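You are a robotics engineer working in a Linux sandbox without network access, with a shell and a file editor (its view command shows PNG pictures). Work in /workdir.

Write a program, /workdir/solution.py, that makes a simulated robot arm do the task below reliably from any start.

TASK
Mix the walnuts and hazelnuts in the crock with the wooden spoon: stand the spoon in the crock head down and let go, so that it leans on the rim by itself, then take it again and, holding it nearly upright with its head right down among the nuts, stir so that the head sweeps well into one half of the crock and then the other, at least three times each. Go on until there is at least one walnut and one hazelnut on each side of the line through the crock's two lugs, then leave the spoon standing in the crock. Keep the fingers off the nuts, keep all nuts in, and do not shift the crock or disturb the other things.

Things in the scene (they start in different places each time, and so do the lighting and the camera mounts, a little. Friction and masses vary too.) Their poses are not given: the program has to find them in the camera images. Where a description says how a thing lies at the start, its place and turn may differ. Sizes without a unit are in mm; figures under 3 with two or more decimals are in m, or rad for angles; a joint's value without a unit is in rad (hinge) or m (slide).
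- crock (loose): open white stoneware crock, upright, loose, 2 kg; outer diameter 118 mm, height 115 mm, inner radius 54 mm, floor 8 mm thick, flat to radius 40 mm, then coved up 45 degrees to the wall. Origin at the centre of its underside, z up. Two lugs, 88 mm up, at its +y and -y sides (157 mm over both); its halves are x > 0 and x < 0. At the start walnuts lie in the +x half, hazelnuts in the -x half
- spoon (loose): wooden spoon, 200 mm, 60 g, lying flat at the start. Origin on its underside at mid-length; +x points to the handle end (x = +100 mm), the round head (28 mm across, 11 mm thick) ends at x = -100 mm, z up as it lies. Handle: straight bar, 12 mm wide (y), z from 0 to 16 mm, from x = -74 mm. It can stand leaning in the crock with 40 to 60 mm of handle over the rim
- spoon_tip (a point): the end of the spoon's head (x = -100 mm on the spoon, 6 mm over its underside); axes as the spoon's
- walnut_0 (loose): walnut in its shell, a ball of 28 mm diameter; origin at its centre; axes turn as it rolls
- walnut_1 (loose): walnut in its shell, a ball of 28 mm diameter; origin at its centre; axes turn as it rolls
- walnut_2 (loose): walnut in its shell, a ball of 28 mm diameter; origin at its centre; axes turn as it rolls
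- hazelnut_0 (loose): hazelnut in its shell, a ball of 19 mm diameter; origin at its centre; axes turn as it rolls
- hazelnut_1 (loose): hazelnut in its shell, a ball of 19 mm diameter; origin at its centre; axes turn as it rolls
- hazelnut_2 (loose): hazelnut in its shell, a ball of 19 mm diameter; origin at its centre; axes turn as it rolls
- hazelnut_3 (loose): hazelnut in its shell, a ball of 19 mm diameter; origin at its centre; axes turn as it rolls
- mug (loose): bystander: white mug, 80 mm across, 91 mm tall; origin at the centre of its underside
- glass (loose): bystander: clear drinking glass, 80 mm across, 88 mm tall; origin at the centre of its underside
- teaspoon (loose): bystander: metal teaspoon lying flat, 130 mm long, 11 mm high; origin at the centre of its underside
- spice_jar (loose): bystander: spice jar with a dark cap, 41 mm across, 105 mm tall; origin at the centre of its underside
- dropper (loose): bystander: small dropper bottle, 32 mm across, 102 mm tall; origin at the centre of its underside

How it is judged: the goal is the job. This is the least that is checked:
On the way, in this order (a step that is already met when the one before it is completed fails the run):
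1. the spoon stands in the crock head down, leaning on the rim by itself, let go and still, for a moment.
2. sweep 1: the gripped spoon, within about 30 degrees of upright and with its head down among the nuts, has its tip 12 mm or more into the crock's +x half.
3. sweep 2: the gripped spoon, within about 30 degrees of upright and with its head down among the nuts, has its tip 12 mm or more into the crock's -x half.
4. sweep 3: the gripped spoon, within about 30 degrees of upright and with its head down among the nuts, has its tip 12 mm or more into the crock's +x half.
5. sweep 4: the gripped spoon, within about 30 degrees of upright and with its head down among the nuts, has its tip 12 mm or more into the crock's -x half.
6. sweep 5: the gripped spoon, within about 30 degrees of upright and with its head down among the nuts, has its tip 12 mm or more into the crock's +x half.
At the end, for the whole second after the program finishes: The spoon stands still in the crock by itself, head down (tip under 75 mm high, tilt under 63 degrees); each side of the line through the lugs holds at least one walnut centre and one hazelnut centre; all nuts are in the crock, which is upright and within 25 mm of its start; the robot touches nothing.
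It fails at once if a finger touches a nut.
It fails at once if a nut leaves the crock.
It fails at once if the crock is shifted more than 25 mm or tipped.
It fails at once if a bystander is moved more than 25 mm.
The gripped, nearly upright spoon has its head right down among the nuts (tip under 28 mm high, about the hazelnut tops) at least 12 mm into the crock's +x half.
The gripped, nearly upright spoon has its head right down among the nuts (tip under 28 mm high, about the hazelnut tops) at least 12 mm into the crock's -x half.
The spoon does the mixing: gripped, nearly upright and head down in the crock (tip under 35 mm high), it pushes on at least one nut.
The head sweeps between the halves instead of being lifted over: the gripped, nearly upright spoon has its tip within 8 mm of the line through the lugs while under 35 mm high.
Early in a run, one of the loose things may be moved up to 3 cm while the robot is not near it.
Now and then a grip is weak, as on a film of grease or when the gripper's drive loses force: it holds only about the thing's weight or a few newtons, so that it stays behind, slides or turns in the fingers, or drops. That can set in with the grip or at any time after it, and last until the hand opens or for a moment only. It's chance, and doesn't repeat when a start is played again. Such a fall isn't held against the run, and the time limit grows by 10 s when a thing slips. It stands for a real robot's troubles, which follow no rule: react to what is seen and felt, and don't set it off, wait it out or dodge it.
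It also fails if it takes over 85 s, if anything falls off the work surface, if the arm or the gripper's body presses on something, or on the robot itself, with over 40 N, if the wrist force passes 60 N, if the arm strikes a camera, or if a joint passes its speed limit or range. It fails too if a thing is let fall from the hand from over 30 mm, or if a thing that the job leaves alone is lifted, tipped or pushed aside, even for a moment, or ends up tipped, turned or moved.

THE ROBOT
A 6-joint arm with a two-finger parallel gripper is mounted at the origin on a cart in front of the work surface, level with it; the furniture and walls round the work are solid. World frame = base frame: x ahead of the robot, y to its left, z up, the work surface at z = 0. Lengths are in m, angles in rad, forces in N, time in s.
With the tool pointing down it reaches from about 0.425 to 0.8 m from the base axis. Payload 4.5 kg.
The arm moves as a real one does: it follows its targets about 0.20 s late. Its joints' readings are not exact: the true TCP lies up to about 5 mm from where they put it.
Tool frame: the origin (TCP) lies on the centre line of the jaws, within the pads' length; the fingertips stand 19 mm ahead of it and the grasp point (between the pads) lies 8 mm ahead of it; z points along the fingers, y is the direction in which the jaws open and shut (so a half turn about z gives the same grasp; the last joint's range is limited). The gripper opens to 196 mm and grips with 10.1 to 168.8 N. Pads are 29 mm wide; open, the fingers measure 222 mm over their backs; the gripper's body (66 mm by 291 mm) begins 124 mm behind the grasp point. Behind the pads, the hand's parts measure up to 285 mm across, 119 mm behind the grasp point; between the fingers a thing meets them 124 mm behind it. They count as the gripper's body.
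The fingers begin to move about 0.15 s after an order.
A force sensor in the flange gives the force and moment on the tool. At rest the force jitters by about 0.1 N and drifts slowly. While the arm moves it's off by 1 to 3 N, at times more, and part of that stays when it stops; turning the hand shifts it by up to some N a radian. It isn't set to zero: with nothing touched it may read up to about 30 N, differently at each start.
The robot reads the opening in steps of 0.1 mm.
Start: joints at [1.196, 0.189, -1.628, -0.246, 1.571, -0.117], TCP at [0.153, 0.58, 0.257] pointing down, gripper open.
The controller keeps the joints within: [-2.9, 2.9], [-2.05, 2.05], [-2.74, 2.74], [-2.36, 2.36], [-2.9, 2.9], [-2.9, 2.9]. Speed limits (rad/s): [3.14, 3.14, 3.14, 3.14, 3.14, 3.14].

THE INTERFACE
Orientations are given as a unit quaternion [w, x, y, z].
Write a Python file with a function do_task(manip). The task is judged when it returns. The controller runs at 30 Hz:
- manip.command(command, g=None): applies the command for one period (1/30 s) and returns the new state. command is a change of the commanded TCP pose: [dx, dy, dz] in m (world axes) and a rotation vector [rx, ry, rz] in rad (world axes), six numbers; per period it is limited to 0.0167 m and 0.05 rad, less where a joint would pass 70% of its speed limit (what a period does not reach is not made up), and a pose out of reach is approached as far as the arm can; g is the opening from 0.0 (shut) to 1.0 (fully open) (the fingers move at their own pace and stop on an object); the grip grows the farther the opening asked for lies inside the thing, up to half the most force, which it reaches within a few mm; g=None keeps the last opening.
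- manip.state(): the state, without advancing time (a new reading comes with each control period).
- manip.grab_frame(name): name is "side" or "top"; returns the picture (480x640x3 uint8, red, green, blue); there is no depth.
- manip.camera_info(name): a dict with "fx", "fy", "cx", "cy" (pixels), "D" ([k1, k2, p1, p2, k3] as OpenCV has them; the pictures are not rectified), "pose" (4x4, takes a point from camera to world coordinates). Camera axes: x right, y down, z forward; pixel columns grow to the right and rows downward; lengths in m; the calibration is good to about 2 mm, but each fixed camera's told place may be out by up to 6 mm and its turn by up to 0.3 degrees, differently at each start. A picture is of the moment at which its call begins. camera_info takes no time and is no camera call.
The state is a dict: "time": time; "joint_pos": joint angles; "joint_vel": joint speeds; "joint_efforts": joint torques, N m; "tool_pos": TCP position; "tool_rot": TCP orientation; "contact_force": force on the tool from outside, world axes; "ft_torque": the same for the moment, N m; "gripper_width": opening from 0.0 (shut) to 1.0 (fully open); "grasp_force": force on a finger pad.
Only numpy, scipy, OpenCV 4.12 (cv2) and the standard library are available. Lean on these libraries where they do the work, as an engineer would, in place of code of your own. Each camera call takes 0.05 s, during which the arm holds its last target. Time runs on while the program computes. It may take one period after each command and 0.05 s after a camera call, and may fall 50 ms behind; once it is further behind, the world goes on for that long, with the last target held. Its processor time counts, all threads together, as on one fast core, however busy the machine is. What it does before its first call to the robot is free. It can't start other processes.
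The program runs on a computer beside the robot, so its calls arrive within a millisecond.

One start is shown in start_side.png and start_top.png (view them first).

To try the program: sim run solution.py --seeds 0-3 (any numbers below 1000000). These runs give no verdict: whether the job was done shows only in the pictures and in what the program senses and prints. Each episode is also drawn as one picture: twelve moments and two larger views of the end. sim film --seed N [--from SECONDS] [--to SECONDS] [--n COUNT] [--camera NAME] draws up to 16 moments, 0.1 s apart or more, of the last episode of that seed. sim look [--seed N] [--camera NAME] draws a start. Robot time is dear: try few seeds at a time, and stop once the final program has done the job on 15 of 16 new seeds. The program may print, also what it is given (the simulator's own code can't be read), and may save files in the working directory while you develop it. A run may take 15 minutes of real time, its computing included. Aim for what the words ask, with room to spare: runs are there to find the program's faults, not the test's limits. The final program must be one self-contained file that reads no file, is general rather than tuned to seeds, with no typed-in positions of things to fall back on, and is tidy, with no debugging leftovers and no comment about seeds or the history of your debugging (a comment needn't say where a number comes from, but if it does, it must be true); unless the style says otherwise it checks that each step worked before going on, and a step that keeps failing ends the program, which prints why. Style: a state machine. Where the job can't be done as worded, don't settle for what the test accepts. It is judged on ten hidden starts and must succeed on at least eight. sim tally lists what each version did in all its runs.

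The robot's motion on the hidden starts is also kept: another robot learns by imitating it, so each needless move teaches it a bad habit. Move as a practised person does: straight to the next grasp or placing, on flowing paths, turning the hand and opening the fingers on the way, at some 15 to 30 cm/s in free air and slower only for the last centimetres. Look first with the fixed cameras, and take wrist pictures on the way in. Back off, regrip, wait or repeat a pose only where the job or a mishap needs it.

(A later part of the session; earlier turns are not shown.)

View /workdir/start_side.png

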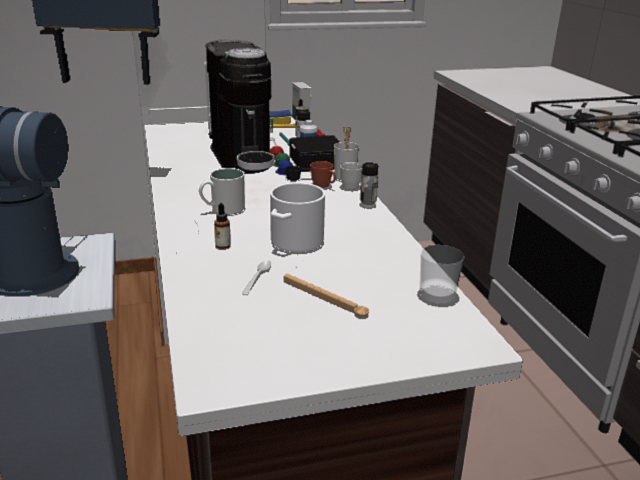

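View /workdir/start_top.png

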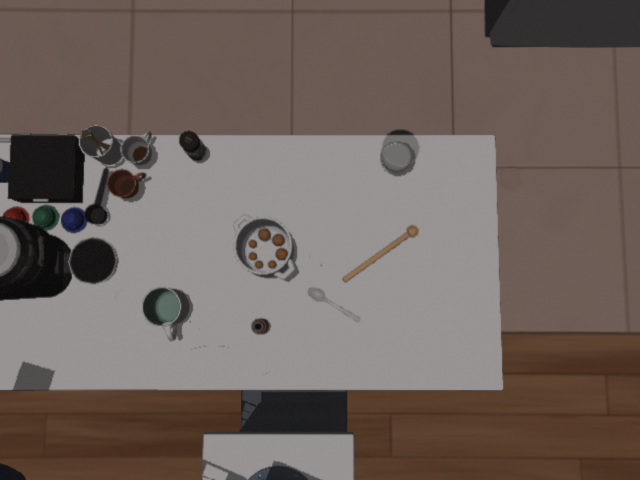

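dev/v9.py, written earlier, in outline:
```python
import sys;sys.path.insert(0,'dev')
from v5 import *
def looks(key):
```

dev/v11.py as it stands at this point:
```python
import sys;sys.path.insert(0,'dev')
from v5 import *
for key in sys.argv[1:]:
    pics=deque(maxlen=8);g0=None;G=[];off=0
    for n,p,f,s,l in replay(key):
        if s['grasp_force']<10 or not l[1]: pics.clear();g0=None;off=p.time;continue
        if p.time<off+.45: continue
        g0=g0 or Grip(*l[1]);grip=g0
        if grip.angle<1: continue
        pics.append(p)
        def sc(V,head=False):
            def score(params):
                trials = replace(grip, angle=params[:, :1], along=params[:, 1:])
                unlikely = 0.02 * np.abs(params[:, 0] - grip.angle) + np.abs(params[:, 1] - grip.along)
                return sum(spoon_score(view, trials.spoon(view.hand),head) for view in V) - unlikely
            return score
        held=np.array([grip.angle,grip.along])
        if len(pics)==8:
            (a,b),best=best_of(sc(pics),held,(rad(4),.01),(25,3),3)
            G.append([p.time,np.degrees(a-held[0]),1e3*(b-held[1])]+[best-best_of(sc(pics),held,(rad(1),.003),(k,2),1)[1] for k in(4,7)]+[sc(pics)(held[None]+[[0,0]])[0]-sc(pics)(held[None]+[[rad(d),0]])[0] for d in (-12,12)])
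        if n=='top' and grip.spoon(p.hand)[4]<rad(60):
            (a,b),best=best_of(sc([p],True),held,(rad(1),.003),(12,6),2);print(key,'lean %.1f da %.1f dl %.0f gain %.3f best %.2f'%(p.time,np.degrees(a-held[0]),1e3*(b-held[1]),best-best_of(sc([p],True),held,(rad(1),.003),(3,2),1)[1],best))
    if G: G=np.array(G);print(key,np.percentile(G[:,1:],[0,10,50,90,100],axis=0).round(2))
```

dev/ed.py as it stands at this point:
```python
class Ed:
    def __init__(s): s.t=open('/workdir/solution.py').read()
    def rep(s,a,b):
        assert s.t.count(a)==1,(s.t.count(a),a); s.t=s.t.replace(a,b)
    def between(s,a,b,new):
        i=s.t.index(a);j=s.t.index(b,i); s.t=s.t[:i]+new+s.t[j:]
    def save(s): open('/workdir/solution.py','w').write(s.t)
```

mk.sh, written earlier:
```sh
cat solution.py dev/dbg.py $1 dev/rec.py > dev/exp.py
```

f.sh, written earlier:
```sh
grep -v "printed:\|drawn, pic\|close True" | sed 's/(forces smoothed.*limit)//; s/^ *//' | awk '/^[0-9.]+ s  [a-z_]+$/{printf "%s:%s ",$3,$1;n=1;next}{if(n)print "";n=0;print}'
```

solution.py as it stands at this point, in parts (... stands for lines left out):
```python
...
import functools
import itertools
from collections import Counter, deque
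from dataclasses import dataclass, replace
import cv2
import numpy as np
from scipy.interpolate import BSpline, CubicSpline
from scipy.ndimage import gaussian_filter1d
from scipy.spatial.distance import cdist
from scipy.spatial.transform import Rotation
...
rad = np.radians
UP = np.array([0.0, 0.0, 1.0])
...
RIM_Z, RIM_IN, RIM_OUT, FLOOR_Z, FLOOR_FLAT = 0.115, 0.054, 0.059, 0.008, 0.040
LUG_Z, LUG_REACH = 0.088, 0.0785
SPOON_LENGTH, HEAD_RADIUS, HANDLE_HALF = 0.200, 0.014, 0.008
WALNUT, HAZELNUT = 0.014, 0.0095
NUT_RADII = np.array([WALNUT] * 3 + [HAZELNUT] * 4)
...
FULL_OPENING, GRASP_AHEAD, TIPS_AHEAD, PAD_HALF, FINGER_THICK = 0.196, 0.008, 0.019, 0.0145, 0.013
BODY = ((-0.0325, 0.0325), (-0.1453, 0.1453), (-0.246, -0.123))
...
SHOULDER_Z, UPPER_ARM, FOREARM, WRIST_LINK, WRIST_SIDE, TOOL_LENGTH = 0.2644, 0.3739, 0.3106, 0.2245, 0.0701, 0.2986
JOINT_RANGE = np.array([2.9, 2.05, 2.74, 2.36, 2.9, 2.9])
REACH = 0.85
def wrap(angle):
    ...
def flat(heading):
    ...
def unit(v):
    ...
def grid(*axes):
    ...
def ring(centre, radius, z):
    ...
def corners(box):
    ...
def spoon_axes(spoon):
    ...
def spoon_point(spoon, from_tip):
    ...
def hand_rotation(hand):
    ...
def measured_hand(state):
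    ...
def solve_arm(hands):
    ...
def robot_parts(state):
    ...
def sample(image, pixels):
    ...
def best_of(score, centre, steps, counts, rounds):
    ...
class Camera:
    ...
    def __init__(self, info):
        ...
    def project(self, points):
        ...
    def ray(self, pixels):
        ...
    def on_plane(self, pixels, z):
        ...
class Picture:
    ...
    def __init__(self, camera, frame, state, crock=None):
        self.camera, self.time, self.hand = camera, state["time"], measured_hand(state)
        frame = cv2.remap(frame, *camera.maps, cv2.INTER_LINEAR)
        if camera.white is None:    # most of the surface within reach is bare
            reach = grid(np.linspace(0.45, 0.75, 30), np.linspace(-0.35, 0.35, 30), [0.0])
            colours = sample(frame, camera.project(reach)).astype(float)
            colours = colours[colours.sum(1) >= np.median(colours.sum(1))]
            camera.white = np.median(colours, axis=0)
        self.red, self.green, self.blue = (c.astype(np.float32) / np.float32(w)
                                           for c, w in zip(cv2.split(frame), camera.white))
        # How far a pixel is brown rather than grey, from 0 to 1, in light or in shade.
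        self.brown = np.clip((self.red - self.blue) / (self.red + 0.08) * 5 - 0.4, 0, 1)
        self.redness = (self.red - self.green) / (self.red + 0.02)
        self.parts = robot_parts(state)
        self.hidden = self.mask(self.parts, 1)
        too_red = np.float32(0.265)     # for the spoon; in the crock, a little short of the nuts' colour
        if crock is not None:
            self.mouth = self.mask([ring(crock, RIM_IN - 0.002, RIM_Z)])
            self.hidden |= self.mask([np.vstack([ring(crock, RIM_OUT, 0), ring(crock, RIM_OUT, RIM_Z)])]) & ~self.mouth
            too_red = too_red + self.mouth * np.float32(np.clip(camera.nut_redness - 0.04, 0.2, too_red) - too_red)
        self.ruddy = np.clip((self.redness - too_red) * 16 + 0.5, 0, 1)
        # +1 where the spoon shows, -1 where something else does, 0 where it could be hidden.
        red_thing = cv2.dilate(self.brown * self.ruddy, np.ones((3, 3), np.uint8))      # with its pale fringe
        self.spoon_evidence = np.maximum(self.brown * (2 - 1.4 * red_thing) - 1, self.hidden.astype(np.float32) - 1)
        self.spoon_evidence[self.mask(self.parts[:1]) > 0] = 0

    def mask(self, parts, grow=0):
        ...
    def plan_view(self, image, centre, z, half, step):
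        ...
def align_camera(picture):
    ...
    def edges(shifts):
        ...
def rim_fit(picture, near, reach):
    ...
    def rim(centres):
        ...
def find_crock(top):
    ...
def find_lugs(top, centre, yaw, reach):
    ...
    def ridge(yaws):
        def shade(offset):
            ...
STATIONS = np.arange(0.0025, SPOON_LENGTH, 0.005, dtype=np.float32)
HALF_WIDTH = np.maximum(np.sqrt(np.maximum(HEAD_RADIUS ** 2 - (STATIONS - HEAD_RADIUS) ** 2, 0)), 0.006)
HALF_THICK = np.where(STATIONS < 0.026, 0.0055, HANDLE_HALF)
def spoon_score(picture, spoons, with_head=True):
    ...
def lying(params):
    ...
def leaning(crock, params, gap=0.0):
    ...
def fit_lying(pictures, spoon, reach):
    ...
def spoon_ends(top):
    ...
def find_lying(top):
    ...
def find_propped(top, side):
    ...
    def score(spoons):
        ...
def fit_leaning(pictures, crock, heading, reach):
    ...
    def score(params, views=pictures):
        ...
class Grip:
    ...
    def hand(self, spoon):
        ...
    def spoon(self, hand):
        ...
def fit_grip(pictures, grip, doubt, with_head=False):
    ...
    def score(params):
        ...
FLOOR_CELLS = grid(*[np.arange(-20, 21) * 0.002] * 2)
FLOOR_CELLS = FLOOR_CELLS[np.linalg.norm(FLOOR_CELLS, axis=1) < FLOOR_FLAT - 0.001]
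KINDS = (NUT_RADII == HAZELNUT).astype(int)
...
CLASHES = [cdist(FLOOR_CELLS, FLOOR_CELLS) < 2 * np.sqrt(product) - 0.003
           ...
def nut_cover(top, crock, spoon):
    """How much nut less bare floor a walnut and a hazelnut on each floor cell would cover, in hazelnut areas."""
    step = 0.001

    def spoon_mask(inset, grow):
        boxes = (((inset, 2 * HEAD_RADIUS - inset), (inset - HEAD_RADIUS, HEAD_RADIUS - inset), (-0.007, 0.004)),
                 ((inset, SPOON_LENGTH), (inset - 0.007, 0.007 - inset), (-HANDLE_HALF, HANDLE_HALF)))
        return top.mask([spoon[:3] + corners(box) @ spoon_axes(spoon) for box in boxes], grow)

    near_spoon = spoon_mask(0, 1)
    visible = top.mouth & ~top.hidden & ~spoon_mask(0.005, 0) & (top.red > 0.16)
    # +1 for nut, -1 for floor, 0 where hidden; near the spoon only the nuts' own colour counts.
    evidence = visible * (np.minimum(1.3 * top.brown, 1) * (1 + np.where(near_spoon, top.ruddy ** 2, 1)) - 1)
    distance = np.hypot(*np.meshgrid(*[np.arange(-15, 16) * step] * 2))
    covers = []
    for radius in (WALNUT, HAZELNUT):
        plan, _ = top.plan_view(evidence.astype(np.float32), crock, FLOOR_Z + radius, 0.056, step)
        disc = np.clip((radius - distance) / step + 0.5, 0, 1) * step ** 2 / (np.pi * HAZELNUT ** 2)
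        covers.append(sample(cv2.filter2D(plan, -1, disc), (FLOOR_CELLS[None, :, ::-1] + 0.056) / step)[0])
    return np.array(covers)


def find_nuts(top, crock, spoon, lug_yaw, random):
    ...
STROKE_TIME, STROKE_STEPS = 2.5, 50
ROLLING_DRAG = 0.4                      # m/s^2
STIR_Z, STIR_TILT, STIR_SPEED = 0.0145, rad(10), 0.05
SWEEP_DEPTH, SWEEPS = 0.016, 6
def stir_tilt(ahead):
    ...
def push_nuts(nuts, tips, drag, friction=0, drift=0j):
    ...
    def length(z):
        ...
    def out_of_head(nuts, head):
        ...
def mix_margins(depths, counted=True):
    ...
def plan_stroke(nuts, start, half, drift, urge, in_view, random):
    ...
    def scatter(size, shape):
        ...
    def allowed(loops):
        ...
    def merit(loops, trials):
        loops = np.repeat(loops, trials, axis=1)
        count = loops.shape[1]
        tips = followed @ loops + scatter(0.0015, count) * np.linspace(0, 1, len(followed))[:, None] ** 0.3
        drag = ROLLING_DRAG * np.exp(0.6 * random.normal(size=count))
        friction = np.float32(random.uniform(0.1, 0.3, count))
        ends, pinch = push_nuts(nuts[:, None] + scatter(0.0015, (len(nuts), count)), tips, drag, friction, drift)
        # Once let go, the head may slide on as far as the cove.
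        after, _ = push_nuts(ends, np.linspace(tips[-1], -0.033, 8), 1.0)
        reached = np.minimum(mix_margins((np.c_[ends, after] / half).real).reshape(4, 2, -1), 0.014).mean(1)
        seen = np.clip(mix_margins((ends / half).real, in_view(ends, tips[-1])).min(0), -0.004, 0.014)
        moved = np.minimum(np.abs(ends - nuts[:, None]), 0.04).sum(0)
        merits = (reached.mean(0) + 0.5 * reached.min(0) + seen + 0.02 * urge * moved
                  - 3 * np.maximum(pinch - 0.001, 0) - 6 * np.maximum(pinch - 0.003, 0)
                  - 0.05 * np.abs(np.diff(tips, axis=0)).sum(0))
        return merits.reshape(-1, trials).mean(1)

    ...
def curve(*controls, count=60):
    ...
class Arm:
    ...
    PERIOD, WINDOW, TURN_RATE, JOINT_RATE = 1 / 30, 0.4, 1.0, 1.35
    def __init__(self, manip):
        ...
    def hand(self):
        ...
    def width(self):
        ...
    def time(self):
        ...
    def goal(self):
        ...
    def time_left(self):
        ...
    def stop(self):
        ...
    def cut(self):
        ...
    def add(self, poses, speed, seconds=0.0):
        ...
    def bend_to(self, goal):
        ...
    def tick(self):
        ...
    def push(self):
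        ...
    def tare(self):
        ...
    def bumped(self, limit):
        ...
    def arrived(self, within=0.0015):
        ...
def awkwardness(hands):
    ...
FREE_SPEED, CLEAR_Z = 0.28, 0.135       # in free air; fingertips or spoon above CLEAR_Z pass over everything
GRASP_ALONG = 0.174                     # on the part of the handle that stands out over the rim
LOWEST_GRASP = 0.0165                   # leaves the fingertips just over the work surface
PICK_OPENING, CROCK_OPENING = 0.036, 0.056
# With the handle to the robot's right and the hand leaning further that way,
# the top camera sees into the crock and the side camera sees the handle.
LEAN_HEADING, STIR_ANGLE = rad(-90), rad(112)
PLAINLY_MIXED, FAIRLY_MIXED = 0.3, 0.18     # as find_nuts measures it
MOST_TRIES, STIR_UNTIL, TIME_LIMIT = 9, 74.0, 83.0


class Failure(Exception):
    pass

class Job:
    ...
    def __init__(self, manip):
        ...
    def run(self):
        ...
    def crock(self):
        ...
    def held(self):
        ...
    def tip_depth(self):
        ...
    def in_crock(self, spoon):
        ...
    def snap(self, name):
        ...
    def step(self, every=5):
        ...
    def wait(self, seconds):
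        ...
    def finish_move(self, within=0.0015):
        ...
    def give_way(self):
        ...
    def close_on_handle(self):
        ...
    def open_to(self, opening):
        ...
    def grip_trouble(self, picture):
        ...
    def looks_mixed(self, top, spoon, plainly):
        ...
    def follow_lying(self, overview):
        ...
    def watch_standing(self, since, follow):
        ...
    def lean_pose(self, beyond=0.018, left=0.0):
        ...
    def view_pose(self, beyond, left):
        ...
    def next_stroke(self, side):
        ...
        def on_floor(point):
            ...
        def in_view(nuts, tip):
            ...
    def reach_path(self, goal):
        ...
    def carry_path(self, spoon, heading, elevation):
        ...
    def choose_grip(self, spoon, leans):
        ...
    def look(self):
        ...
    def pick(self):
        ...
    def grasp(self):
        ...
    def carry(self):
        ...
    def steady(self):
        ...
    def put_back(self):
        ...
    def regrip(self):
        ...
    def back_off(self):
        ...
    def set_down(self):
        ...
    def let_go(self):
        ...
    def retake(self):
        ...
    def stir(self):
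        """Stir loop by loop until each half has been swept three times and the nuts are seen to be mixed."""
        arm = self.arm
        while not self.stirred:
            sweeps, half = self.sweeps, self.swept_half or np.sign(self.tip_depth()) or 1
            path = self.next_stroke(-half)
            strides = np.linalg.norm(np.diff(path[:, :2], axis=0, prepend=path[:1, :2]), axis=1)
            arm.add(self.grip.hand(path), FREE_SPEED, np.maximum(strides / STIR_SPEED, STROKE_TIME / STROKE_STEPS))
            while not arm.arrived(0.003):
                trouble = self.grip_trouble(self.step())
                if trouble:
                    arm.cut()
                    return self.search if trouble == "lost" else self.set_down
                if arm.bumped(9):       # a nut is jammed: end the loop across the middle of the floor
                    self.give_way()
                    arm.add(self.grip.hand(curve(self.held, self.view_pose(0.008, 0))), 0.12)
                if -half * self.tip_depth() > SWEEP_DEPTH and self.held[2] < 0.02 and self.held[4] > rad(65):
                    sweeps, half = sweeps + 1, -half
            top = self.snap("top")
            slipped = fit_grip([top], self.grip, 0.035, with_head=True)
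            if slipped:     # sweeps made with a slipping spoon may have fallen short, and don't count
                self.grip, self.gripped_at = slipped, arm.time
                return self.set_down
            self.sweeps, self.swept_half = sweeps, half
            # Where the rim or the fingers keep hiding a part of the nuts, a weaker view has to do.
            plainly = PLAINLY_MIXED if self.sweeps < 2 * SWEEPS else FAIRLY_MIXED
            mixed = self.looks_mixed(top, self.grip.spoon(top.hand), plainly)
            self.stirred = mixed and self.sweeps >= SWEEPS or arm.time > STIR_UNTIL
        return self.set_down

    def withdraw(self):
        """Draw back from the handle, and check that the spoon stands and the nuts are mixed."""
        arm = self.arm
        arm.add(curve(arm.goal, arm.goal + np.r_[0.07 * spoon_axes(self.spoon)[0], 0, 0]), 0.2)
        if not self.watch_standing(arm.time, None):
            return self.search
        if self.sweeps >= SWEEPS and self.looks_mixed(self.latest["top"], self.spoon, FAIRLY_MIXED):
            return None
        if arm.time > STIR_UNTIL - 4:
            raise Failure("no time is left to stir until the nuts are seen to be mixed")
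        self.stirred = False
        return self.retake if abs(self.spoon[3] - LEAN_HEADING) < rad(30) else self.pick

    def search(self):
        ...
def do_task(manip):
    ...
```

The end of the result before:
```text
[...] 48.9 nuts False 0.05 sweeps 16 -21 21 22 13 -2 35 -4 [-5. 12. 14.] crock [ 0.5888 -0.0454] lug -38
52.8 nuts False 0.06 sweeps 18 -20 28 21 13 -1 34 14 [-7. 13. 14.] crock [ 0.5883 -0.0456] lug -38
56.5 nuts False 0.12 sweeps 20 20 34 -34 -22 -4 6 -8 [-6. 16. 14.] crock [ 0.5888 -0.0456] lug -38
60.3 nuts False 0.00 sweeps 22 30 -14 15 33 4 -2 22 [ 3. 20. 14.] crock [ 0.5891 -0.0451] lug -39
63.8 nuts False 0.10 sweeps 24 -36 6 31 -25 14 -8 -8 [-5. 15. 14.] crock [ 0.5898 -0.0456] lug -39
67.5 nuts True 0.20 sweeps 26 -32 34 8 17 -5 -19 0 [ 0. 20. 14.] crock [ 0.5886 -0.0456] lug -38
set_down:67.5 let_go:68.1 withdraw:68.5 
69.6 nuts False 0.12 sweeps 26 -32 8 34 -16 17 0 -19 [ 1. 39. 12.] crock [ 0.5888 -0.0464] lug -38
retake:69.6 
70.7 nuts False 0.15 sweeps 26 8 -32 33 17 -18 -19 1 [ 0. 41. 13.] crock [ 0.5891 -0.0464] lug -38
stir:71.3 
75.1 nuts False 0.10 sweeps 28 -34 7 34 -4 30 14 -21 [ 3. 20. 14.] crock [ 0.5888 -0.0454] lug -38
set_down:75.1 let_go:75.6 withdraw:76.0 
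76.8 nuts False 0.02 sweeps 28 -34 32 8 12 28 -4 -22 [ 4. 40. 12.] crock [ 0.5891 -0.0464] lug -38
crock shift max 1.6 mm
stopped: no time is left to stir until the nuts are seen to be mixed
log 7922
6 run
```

```bash
cd /workdir && cat > dev/v11.py <<'E'
import sys;sys.path.insert(0,'dev')
from v9 import *
ims=[]
for arg in sys.argv[1:]:
  key,a,b=arg.split(':')
  for p,crock,sp,yaw in list(looks(key))[int(a):int(b)]:
    nuts,ev=find_nuts(p,crock,sp,yaw,np.random.default_rng(0));cov=nut_cover(p,crock,sp)
    c=[cov[k,np.abs(FLOOR_CELLS-n).sum(1).argmin()] for k,n in zip(KINDS,nuts)];print(key,'%.1f %.2f'%(p.time,ev),np.round(c,2),p.camera.nut_redness)
    a=draw(p,crock,sp,yaw,nuts,[1]*7,'%s %.1f %.2f'%(key,p.time,ev))
    b=np.dstack([p.plan_view(c,crock,.02,.06,.0004)[0] for c in(p.brown*0,np.minimum(1.3*p.brown,1),p.ruddy*p.brown)])
    ims.append(np.vstack([a,(b*255).astype(np.uint8)]))
cv2.imwrite('pics/m2.png',tile(ims,6))
E
python3 dev/v11.py 7922:0:12
```

View /workdir/pics/m2.png

```text
7922 13.6 0.00 [1.05 1.12 1.29 0.49 0.5  0.43 0.47] 0.22793868
7922 19.0 0.37 [ 1.52  1.6  -0.12  0.63  0.47  0.46 -0.  ] 0.22793868
7922 22.7 0.36 [ 1.45  1.39  0.07  0.42  0.54  0.52 -0.  ] 0.22793868
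7922 26.4 0.20 [ 1.35  1.49  0.49  0.51 -0.    0.6   0.67] 0.22793868
7922 30.0 0.14 [1.52 0.51 1.32 0.07 0.49 0.61 0.69] 0.22793868
7922 33.6 0.19 [ 1.58  1.45  0.87  0.64 -0.    0.49  0.66] 0.22793868
7922 37.3 0.16 [1.5  0.73 1.   0.64 0.76 0.48 0.11] 0.22793868
7922 40.8 0.20 [1.51 0.59 1.26 0.74 0.62 0.49 0.22] 0.22793868
7922 42.7 0.14 [1.12 0.54 1.55 0.58 0.15 0.6  0.72] 0.22793868
7922 43.8 0.07 [1.55 0.79 1.12 0.62 0.18 0.47 0.69] 0.22793868
7922 48.9 0.05 [ 1.41  0.47  1.55  0.61 -0.01 -0.    0.61] 0.22793868
```

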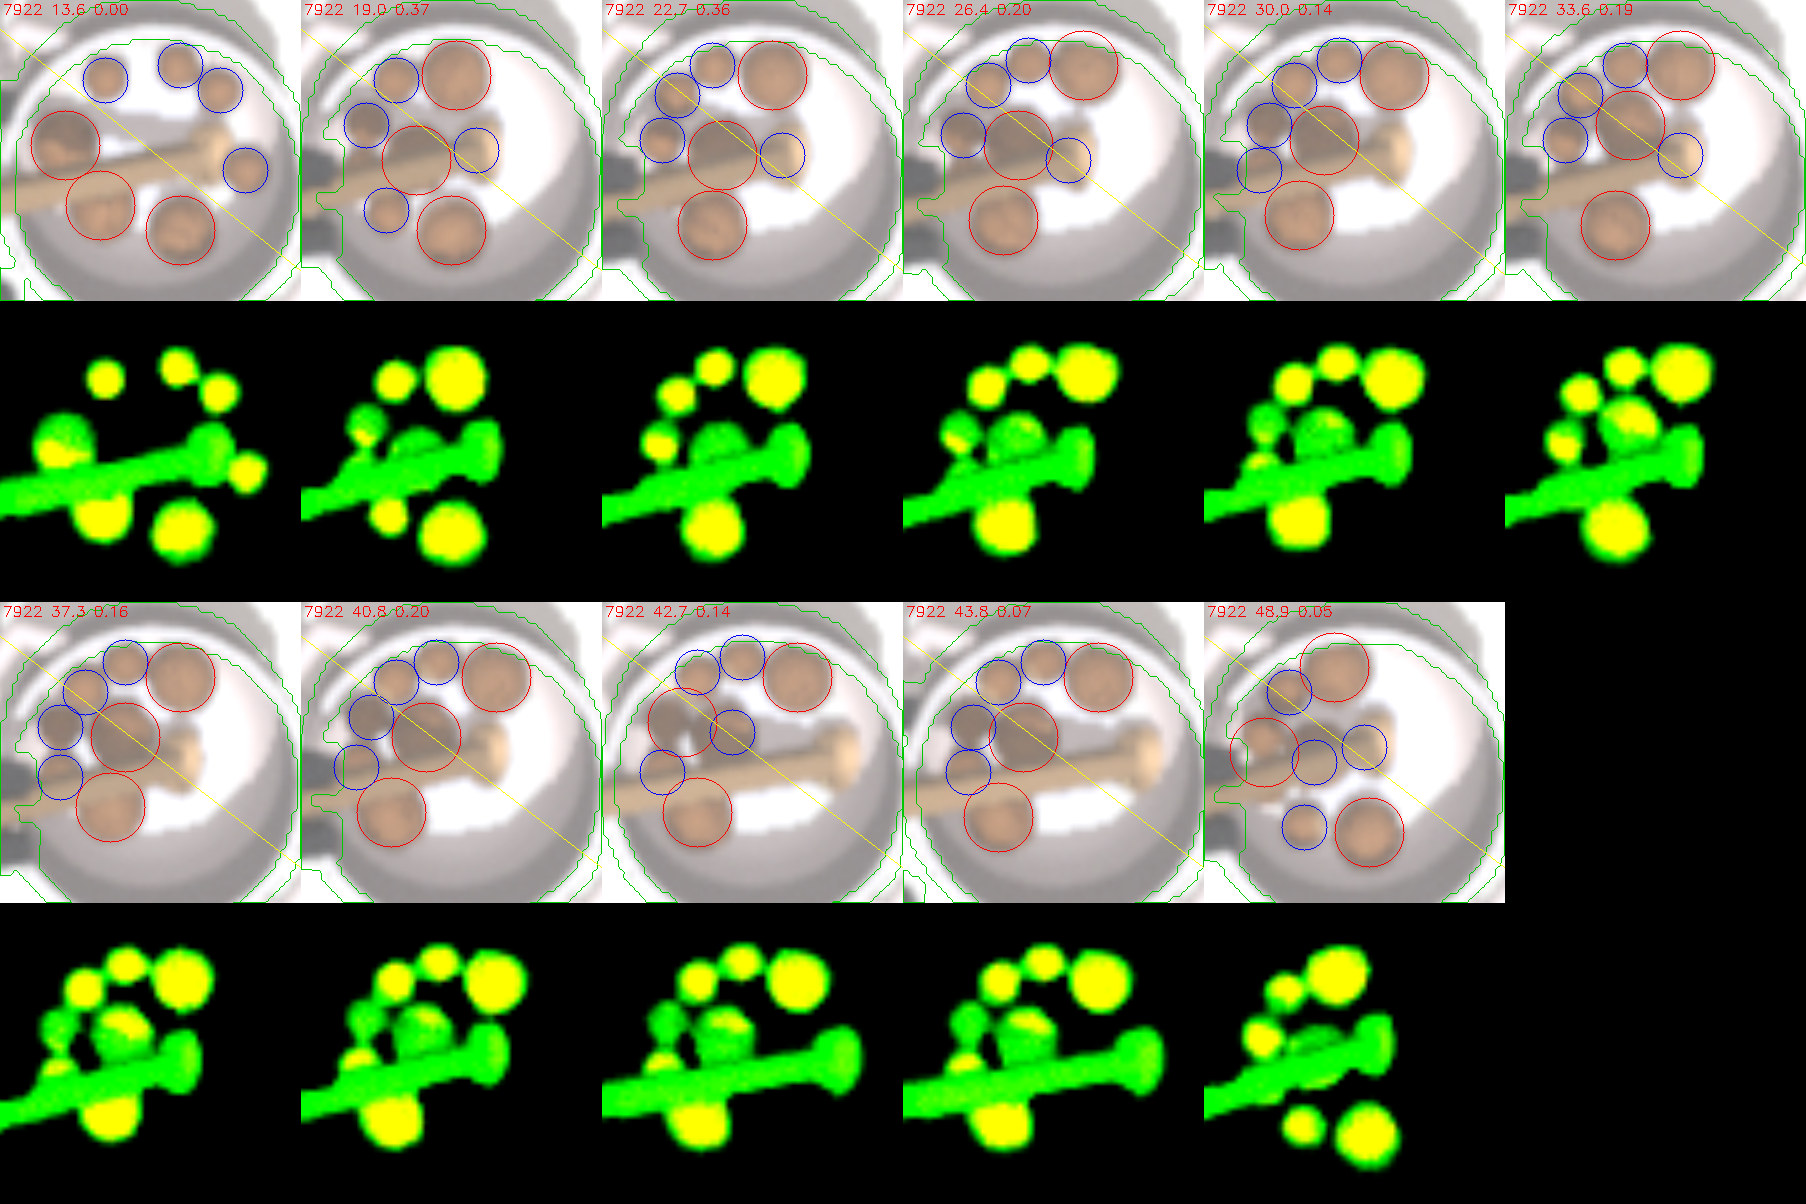

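```bash
cd /workdir && cat > dev/t9.py <<'E'
import sys;sys.path.insert(0,'dev')
from v9 import *
import glob
for f in sorted(glob.glob('data/nut_*')):
    key=f[9:13];o=[];C=[]
    for p,crock,sp,yaw in looks(key):
        nuts,ev=find_nuts(p,crock,sp,yaw,np.random.default_rng(0));cov=nut_cover(p,crock,sp);o.append(ev)
        C.append([cov[0].max(),np.sort([cov[1,np.abs(FLOOR_CELLS-n).sum(1).argmin()] for n in nuts[3:]])[-2]])
    print(key,np.round(o,2),np.round(np.mean(C,0),2))
E
python3 dev/t9.py; cat > dev/e11.py <<'E'
from ed import Ed
e=Ed()
e.rep('''        self.brown = np.clip((self.red - self.blue) / (self.red + 0.08) * 5 - 0.4, 0, 1)
''','''        self.tint = (self.red - self.blue) / (self.red + 0.08)
        self.brown = np.clip(5 * self.tint - 0.4, 0, 1)
''')
e.between("    # +1 for nut, -1 for floor, 0 where","    distance = np.hypot",'''    floor_tint, nut_tint = np.percentile(top.tint[visible > 0], [25, 92])
    nutty = np.clip(((top.tint - floor_tint) / (nut_tint - floor_tint) - 0.15) / 0.35, 0, 1)
    # +1 for nut, -1 for floor, 0 where hidden; near the spoon only the nuts' own colour counts.
    evidence = visible * (nutty * (1 + np.where(near_spoon, top.ruddy ** 2, 1)) - 1)
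    head = spoon_point(spoon, 0.01) + np.outer([-0.006, 0, 0.006], spoon_axes(spoon)[1])
    from_head = cdist(FLOOR_CELLS, head[:, :2] - crock).min(1)
''')
e.rep('''        covers.append(sample(cv2.filter2D(plan, -1, disc), (FLOOR_CELLS[None, :, ::-1] + 0.056) / step)[0])
''','''        cover = sample(cv2.filter2D(plan, -1, disc), (FLOOR_CELLS[None, :, ::-1] + 0.056) / step)[0]
        covers.append(np.where(from_head > radius, cover, -9))
''')
e.save()
E
cd dev; python3 e11.py; cd ..; echo; python3 dev/t9.py; sed -i 's/np.minimum(1.3\*p.brown,1)/np.clip(((p.tint-(q:=np.percentile(p.tint[(p.mouth\&~p.hidden)>0],[25,92]))[0])\/(q[1]-q[0])-.15)\/.35,0,1)/' dev/v11.py; python3 dev/v11.py 7922:3:9 7141:4:6 8830:1:3 6327:1:3 >/dev/null
```

View /workdir/pics/m2.png

```text
5788 [0.   0.65 0.73 0.5  0.75 0.7 ] [1.77 0.72]
6327 [0.   0.09 0.72 0.53 0.56 0.57] [1.52 0.55]
7141 [0.   0.   0.   0.65 0.45 0.25] [1.44 0.61]
7922 [0.   0.38 0.36 0.19 0.15 0.21 0.13 0.2  0.07 0.1  0.08] [1.51 0.59]
8701 [0.   0.8  0.43 0.42 0.75] [1.65 0.53]
8830 [0.   0.56 0.53 0.53 0.84] [1.4  0.46]

5788 [0.   0.64 0.73 0.47 0.77 0.7 ] [1.68 0.66]
6327 [0.   0.11 0.85 0.69 0.7  0.65] [1.62 0.6 ]
7141 [0.   0.   0.   0.76 0.76 0.24] [1.43 0.61]
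7922 [0.   0.35 0.38 0.28 0.16 0.24 0.17 0.21 0.19 0.23 0.08] [1.63 0.67]
8701 [0.   0.74 0.43 0.42 0.76] [1.66 0.54]
8830 [0.   0.62 0.79 0.79 0.91] [1.63 0.62]
  File "/workdir/dev/v11.py", line 10
    b=np.dstack([p.plan_view(c,crock,.02,.06,.0004)[0] for c in(p.brown*0,np.clip(((p.tint-(q:=np.percentile(p.tint[(p.mouth&~p.hidden)>0],[25,92]))[0])/(q[1]-q[0])-.15)/.35,0,1),p.ruddy*p.brown)])
                                                                                            ^^^^^^^^^^^^^^^^^^^^^^^^^^^^^^^^^^^^^^^^^^^^^^^^^^^^^^^
SyntaxError: assignment expression cannot be used in a comprehension iterable expression
```

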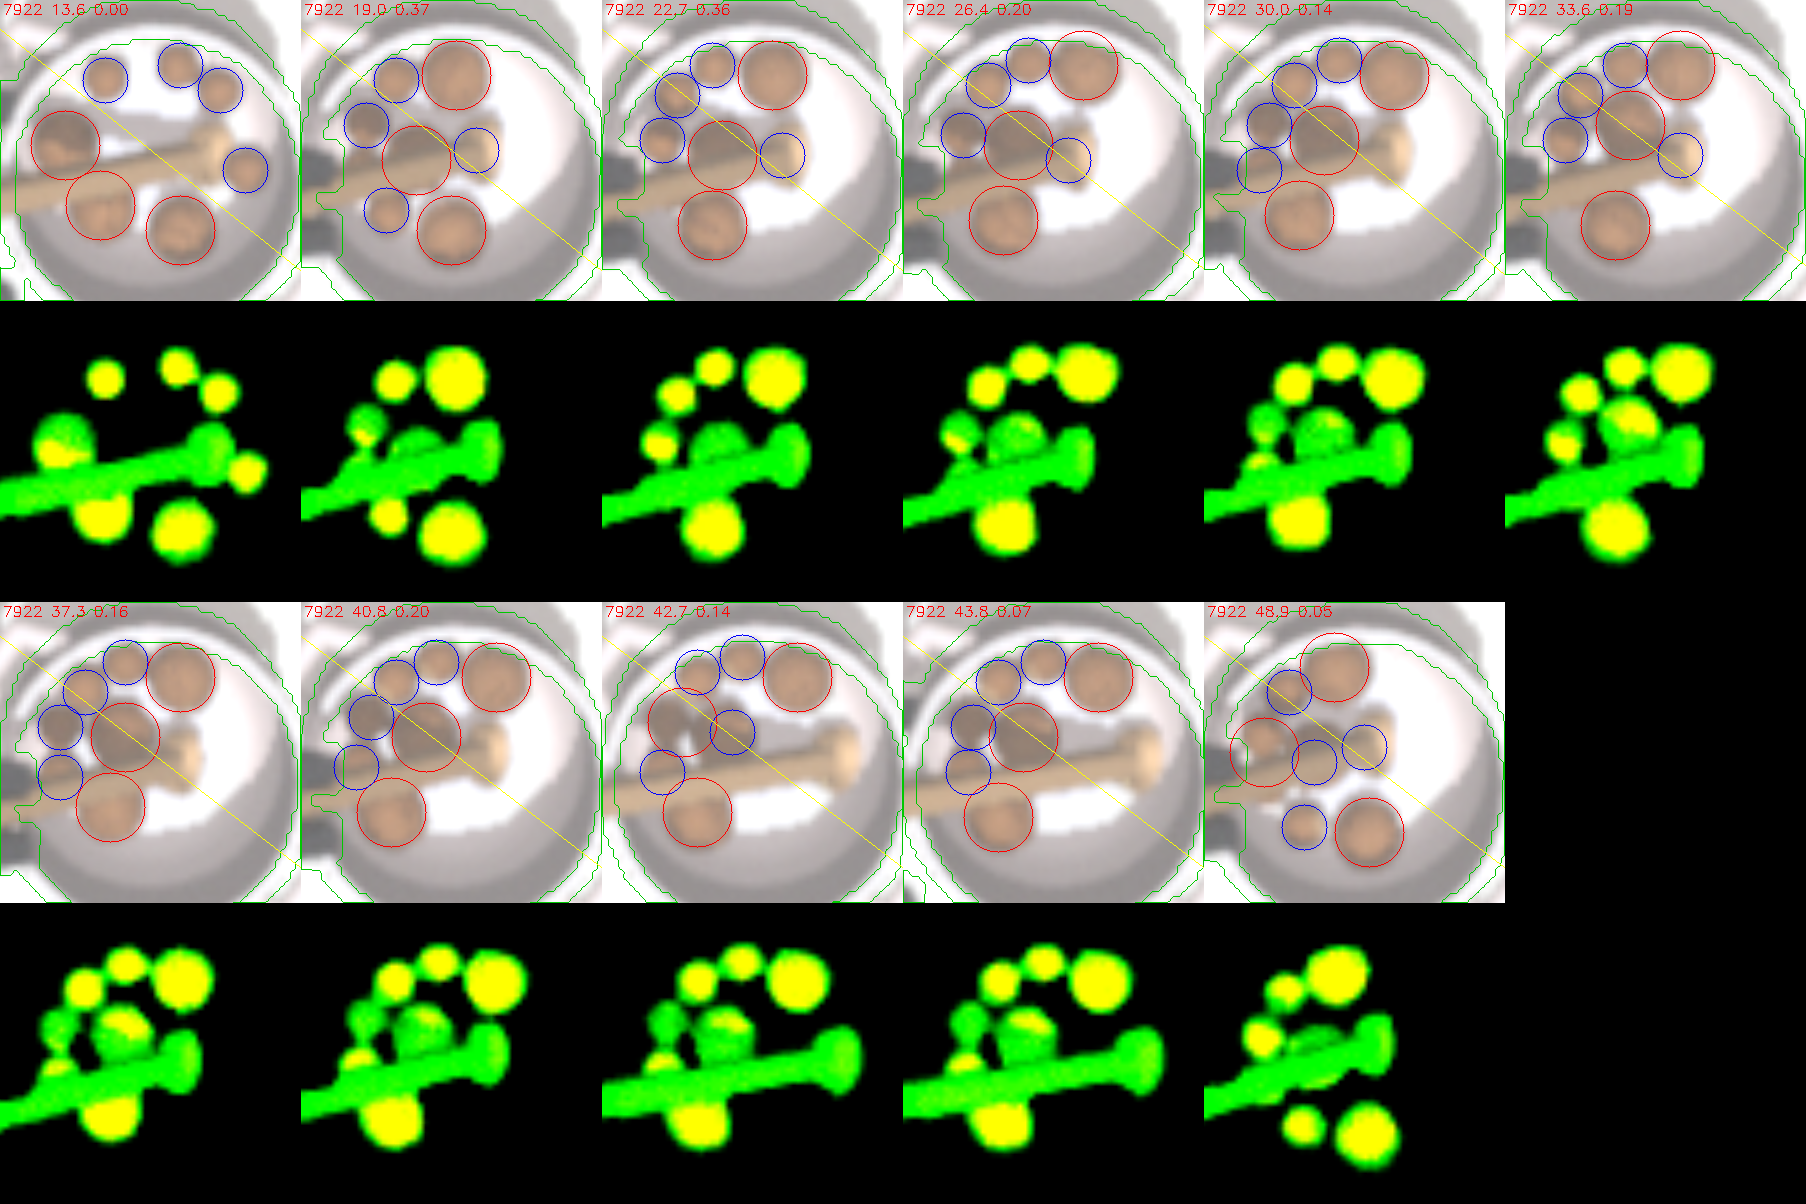

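```bash
cd /workdir && cat > dev/e12.py <<'E'
from ed import Ed
e=Ed()
e.rep(".min(0), -0.004, 0.014)",".min(0), -0.004, 0.014 + 0.003 * urge)")
e.rep("0.02 * urge * moved","0.035 * urge * moved")
e.rep("PLAINLY_MIXED, FAIRLY_MIXED = 0.3, 0.18     # as find_nuts measures it","# Evidence of mixing, as find_nuts measures it: to stop stirring, to stop after long stirring, to confirm.\nPLAINLY_MIXED, FAIRLY_MIXED, STILL_MIXED = 0.3, 0.2, 0.13")
e.rep("self.spoon, FAIRLY_MIXED)","self.spoon, STILL_MIXED)")
e.rep("self.sweeps < 2 * SWEEPS","self.sweeps < SWEEPS + 4")
e.save()
s=open('/workdir/dev/v11.py').read().split('\n')
i=[k for k,l in enumerate(s) if 'b=np.dstack' in l][0]
s[i]="    q=np.percentile(p.tint[(p.mouth&~p.hidden)>0],[25,92]);b=np.dstack([p.plan_view(c,crock,.02,.06,.0004)[0] for c in(p.brown*0,np.clip(((p.tint-q[0])/(q[1]-q[0])-.15)/.35,0,1),p.ruddy*p.brown)])"
open('/workdir/dev/v11.py','w').write('\n'.join(s))
E
cd dev; python3 e12.py; cd ..; rm data/fr_* data/run_* data/dbg_* data/nut_*; sh mk.sh; sim run dev/exp.py --seeds 17-20 | sh dev/f.sh;  sim run dev/exp.py --seeds 117,125 | sh dev/f.sh
```

```text
seed 17: ran (39.46 s, 0.92 s of it while the program computed)
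peaks : {'wrist_N': 5.47, 'joint_speed': 0.5}
look:0.0 pick:0.0 grasp:5.3 carry:5.8 set_down:9.6 let_go:11.0 retake:11.4 
13.6 nuts False 0.00 sweeps 0 29 17 19 -12 -34 -17 -36 [ 1. 29. 12.] crock [ 0.5893 -0.0456] lug -38
stir:14.3 
trouble 18.96 weak dangle 0 dalong 0 F 4
set_down:19.0 let_go:19.5 retake:20.0 
21.2 nuts False 0.24 sweeps 0 -30 32 5 -16 3 21 32 [ 1. 40. 12.] crock [ 0.5928 -0.0494] lug -38
stir:21.9 
25.6 nuts False 0.22 sweeps 2 -32 34 4 33 -21 -1 16 [ 1. 21. 14.] crock [ 0.5926 -0.0486] lug -40
29.0 nuts True 0.32 sweeps 4 32 8 -30 22 -16 34 3 [-1. 17. 14.] crock [ 0.5923 -0.0484] lug -40
32.6 nuts False 0.16 sweeps 6 -33 34 7 16 0 -18 -2 [-2. 21. 14.] crock [ 0.5923 -0.0486] lug -40
36.3 nuts True 0.32 sweeps 8 -35 33 7 27 -10 9 -26 [-1. 22. 14.] crock [ 0.5923 -0.0489] lug -40
set_down:36.3 let_go:36.8 withdraw:37.2 
38.0 nuts True 0.30 sweeps 8 -34 33 7 -7 9 -25 27 [-2. 40. 12.] crock [ 0.5926 -0.0494] lug -39
crock shift max 5.5 mm
done: the nuts are mixed and the spoon stands in the crock
log 7922
seed 18: ran (32.8 s, 0.75 s of it while the program computed)
peaks : {'wrist_N': 3.76, 'joint_speed': 0.49}
look:0.0 pick:0.0 grasp:5.4 carry:5.9 set_down:9.2 let_go:10.6 retake:11.0 
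13.2 nuts False 0.00 sweeps 0 -34 -14 -19 11 38 13 34 [ 4. 26. 14.] crock [0.6351 0.0791] lug 77
stir:14.0 
trouble 14.18 weak dangle 0 dalong 0 F 26
set_down:14.2 let_go:14.8 retake:15.3 
16.5 nuts False 0.00 sweeps 0 -17 -34 -14 33 11 19 4 [ 5. 29. 12.] crock [0.6351 0.0798] lug 77
stir:17.2 
22.1 nuts False 0.16 sweeps 2 5 -20 28 35 -37 9 -33 [-8. 17. 14.] crock [0.6348 0.0788] lug 76
25.9 nuts True 0.66 sweeps 4 3 28 -29 -35 -33 35 -10 [-1. 10. 14.] crock [0.6348 0.0793] lug 77
29.5 nuts True 0.47 sweeps 6 3 28 -21 -36 -33 37 -6 [-8. 20. 14.] crock [0.6348 0.0788] lug 77
set_down:29.5 let_go:30.1 withdraw:30.5 
31.4 nuts True 0.50 sweeps 6 28 3 -20 -35 -33 38 20 [-7. 37. 12.] crock [0.6348 0.0786] lug 77
crock shift max 1.8 mm
done: the nuts are mixed and the spoon stands in the crock
log 6350
seed 19: ran (29.21 s, 0.53 s of it while the program computed)
peaks : {'wrist_N': 6.23, 'joint_speed': 0.49}
look:0.0 pick:0.0 grasp:5.2 carry:5.6 set_down:9.1 let_go:10.4 retake:10.8 
13.1 nuts False 0.00 sweeps 0 -8 -25 -32 6 31 28 19 [ 5. 31. 12.] crock [0.4587 0.0772] lug 1
stir:13.7 
18.1 nuts True 0.74 sweeps 2 -20 32 -34 -31 -19 18 0 [ 0. 20. 14.] crock [0.4589 0.0777] lug 1
21.8 nuts False 0.22 sweeps 4 32 24 -20 -10 24 8 -24 [-8. 13. 14.] crock [0.4644 0.0757] lug 16
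25.8 nuts True 0.78 sweeps 6 29 -33 -12 -15 2 20 -29 [-1. 14. 14.] crock [0.4649 0.0757] lug 16
set_down:25.8 let_go:26.4 withdraw:26.8 
27.9 nuts True 0.69 sweeps 6 -33 30 -12 4 21 -15 -29 [-2. 26. 12.] crock [0.4649 0.0754] lug 17
crock shift max 6.2 mm
done: the nuts are mixed and the spoon stands in the crock
log 1477
seed 20: ran (4.05 s)
peaks : {'wrist_N': 0.05, 'joint_speed': 0.0}
look:0.0 
the crock or the spoon is not to be seen
look:0.3 
the crock or the spoon is not to be seen
look:0.6 
the crock or the spoon is not to be seen
look:0.9 
the crock or the spoon is not to be seen
look:1.2 
the crock or the spoon is not to be seen
look:1.5 
the crock or the spoon is not to be seen
look:1.9 
the crock or the spoon is not to be seen
look:2.1 
the crock or the spoon is not to be seen
look:2.5 
the crock or the spoon is not to be seen
look:2.8 
crock shift max 0.0 mm
stopped: the step 'look' keeps failing
log 1521
4 run
seed 117: ran (29.53 s, 0.45 s of it while the program computed)
peaks : {'wrist_N': 3.97, 'joint_speed': 0.49}
look:0.0 pick:0.0 grasp:5.0 carry:5.5 set_down:9.4 let_go:10.9 retake:11.3 
13.4 nuts False 0.00 sweeps 0 -16 -18 -34 34 30 12 10 [ 2. 26. 12.] crock [ 0.4966 -0.0076] lug 36
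stir:14.2 
18.8 nuts False 0.26 sweeps 2 -31 -5 24 -27 6 -9 -36 [-3. 16. 14.] crock [ 0.4969 -0.0076] lug 36
22.7 nuts True 0.47 sweeps 4 9 26 -21 -35 9 -26 -11 [ 3. 11. 14.] crock [ 0.4966 -0.0073] lug 36
26.4 nuts True 0.52 sweeps 6 -34 32 -12 -29 5 -10 21 [ 1. 11. 14.] crock [ 0.4964 -0.0076] lug 36
set_down:26.4 let_go:26.9 withdraw:27.3 
28.1 nuts True 0.83 sweeps 6 -32 -6 30 16 -32 -2 -21 [ 0. 41. 13.] crock [ 0.4966 -0.0078] lug 46
crock shift max 0.7 mm
done: the nuts are mixed and the spoon stands in the crock
log 1006
seed 125: stopped at 3.78 s: the force at the wrist passed 60 N (3.78 s)
peaks : {'wrist_N': 64.71, 'joint_speed': 0.25}
look:0.0 pick:0.0 
crock shift max 0.0 mm
2 run
```

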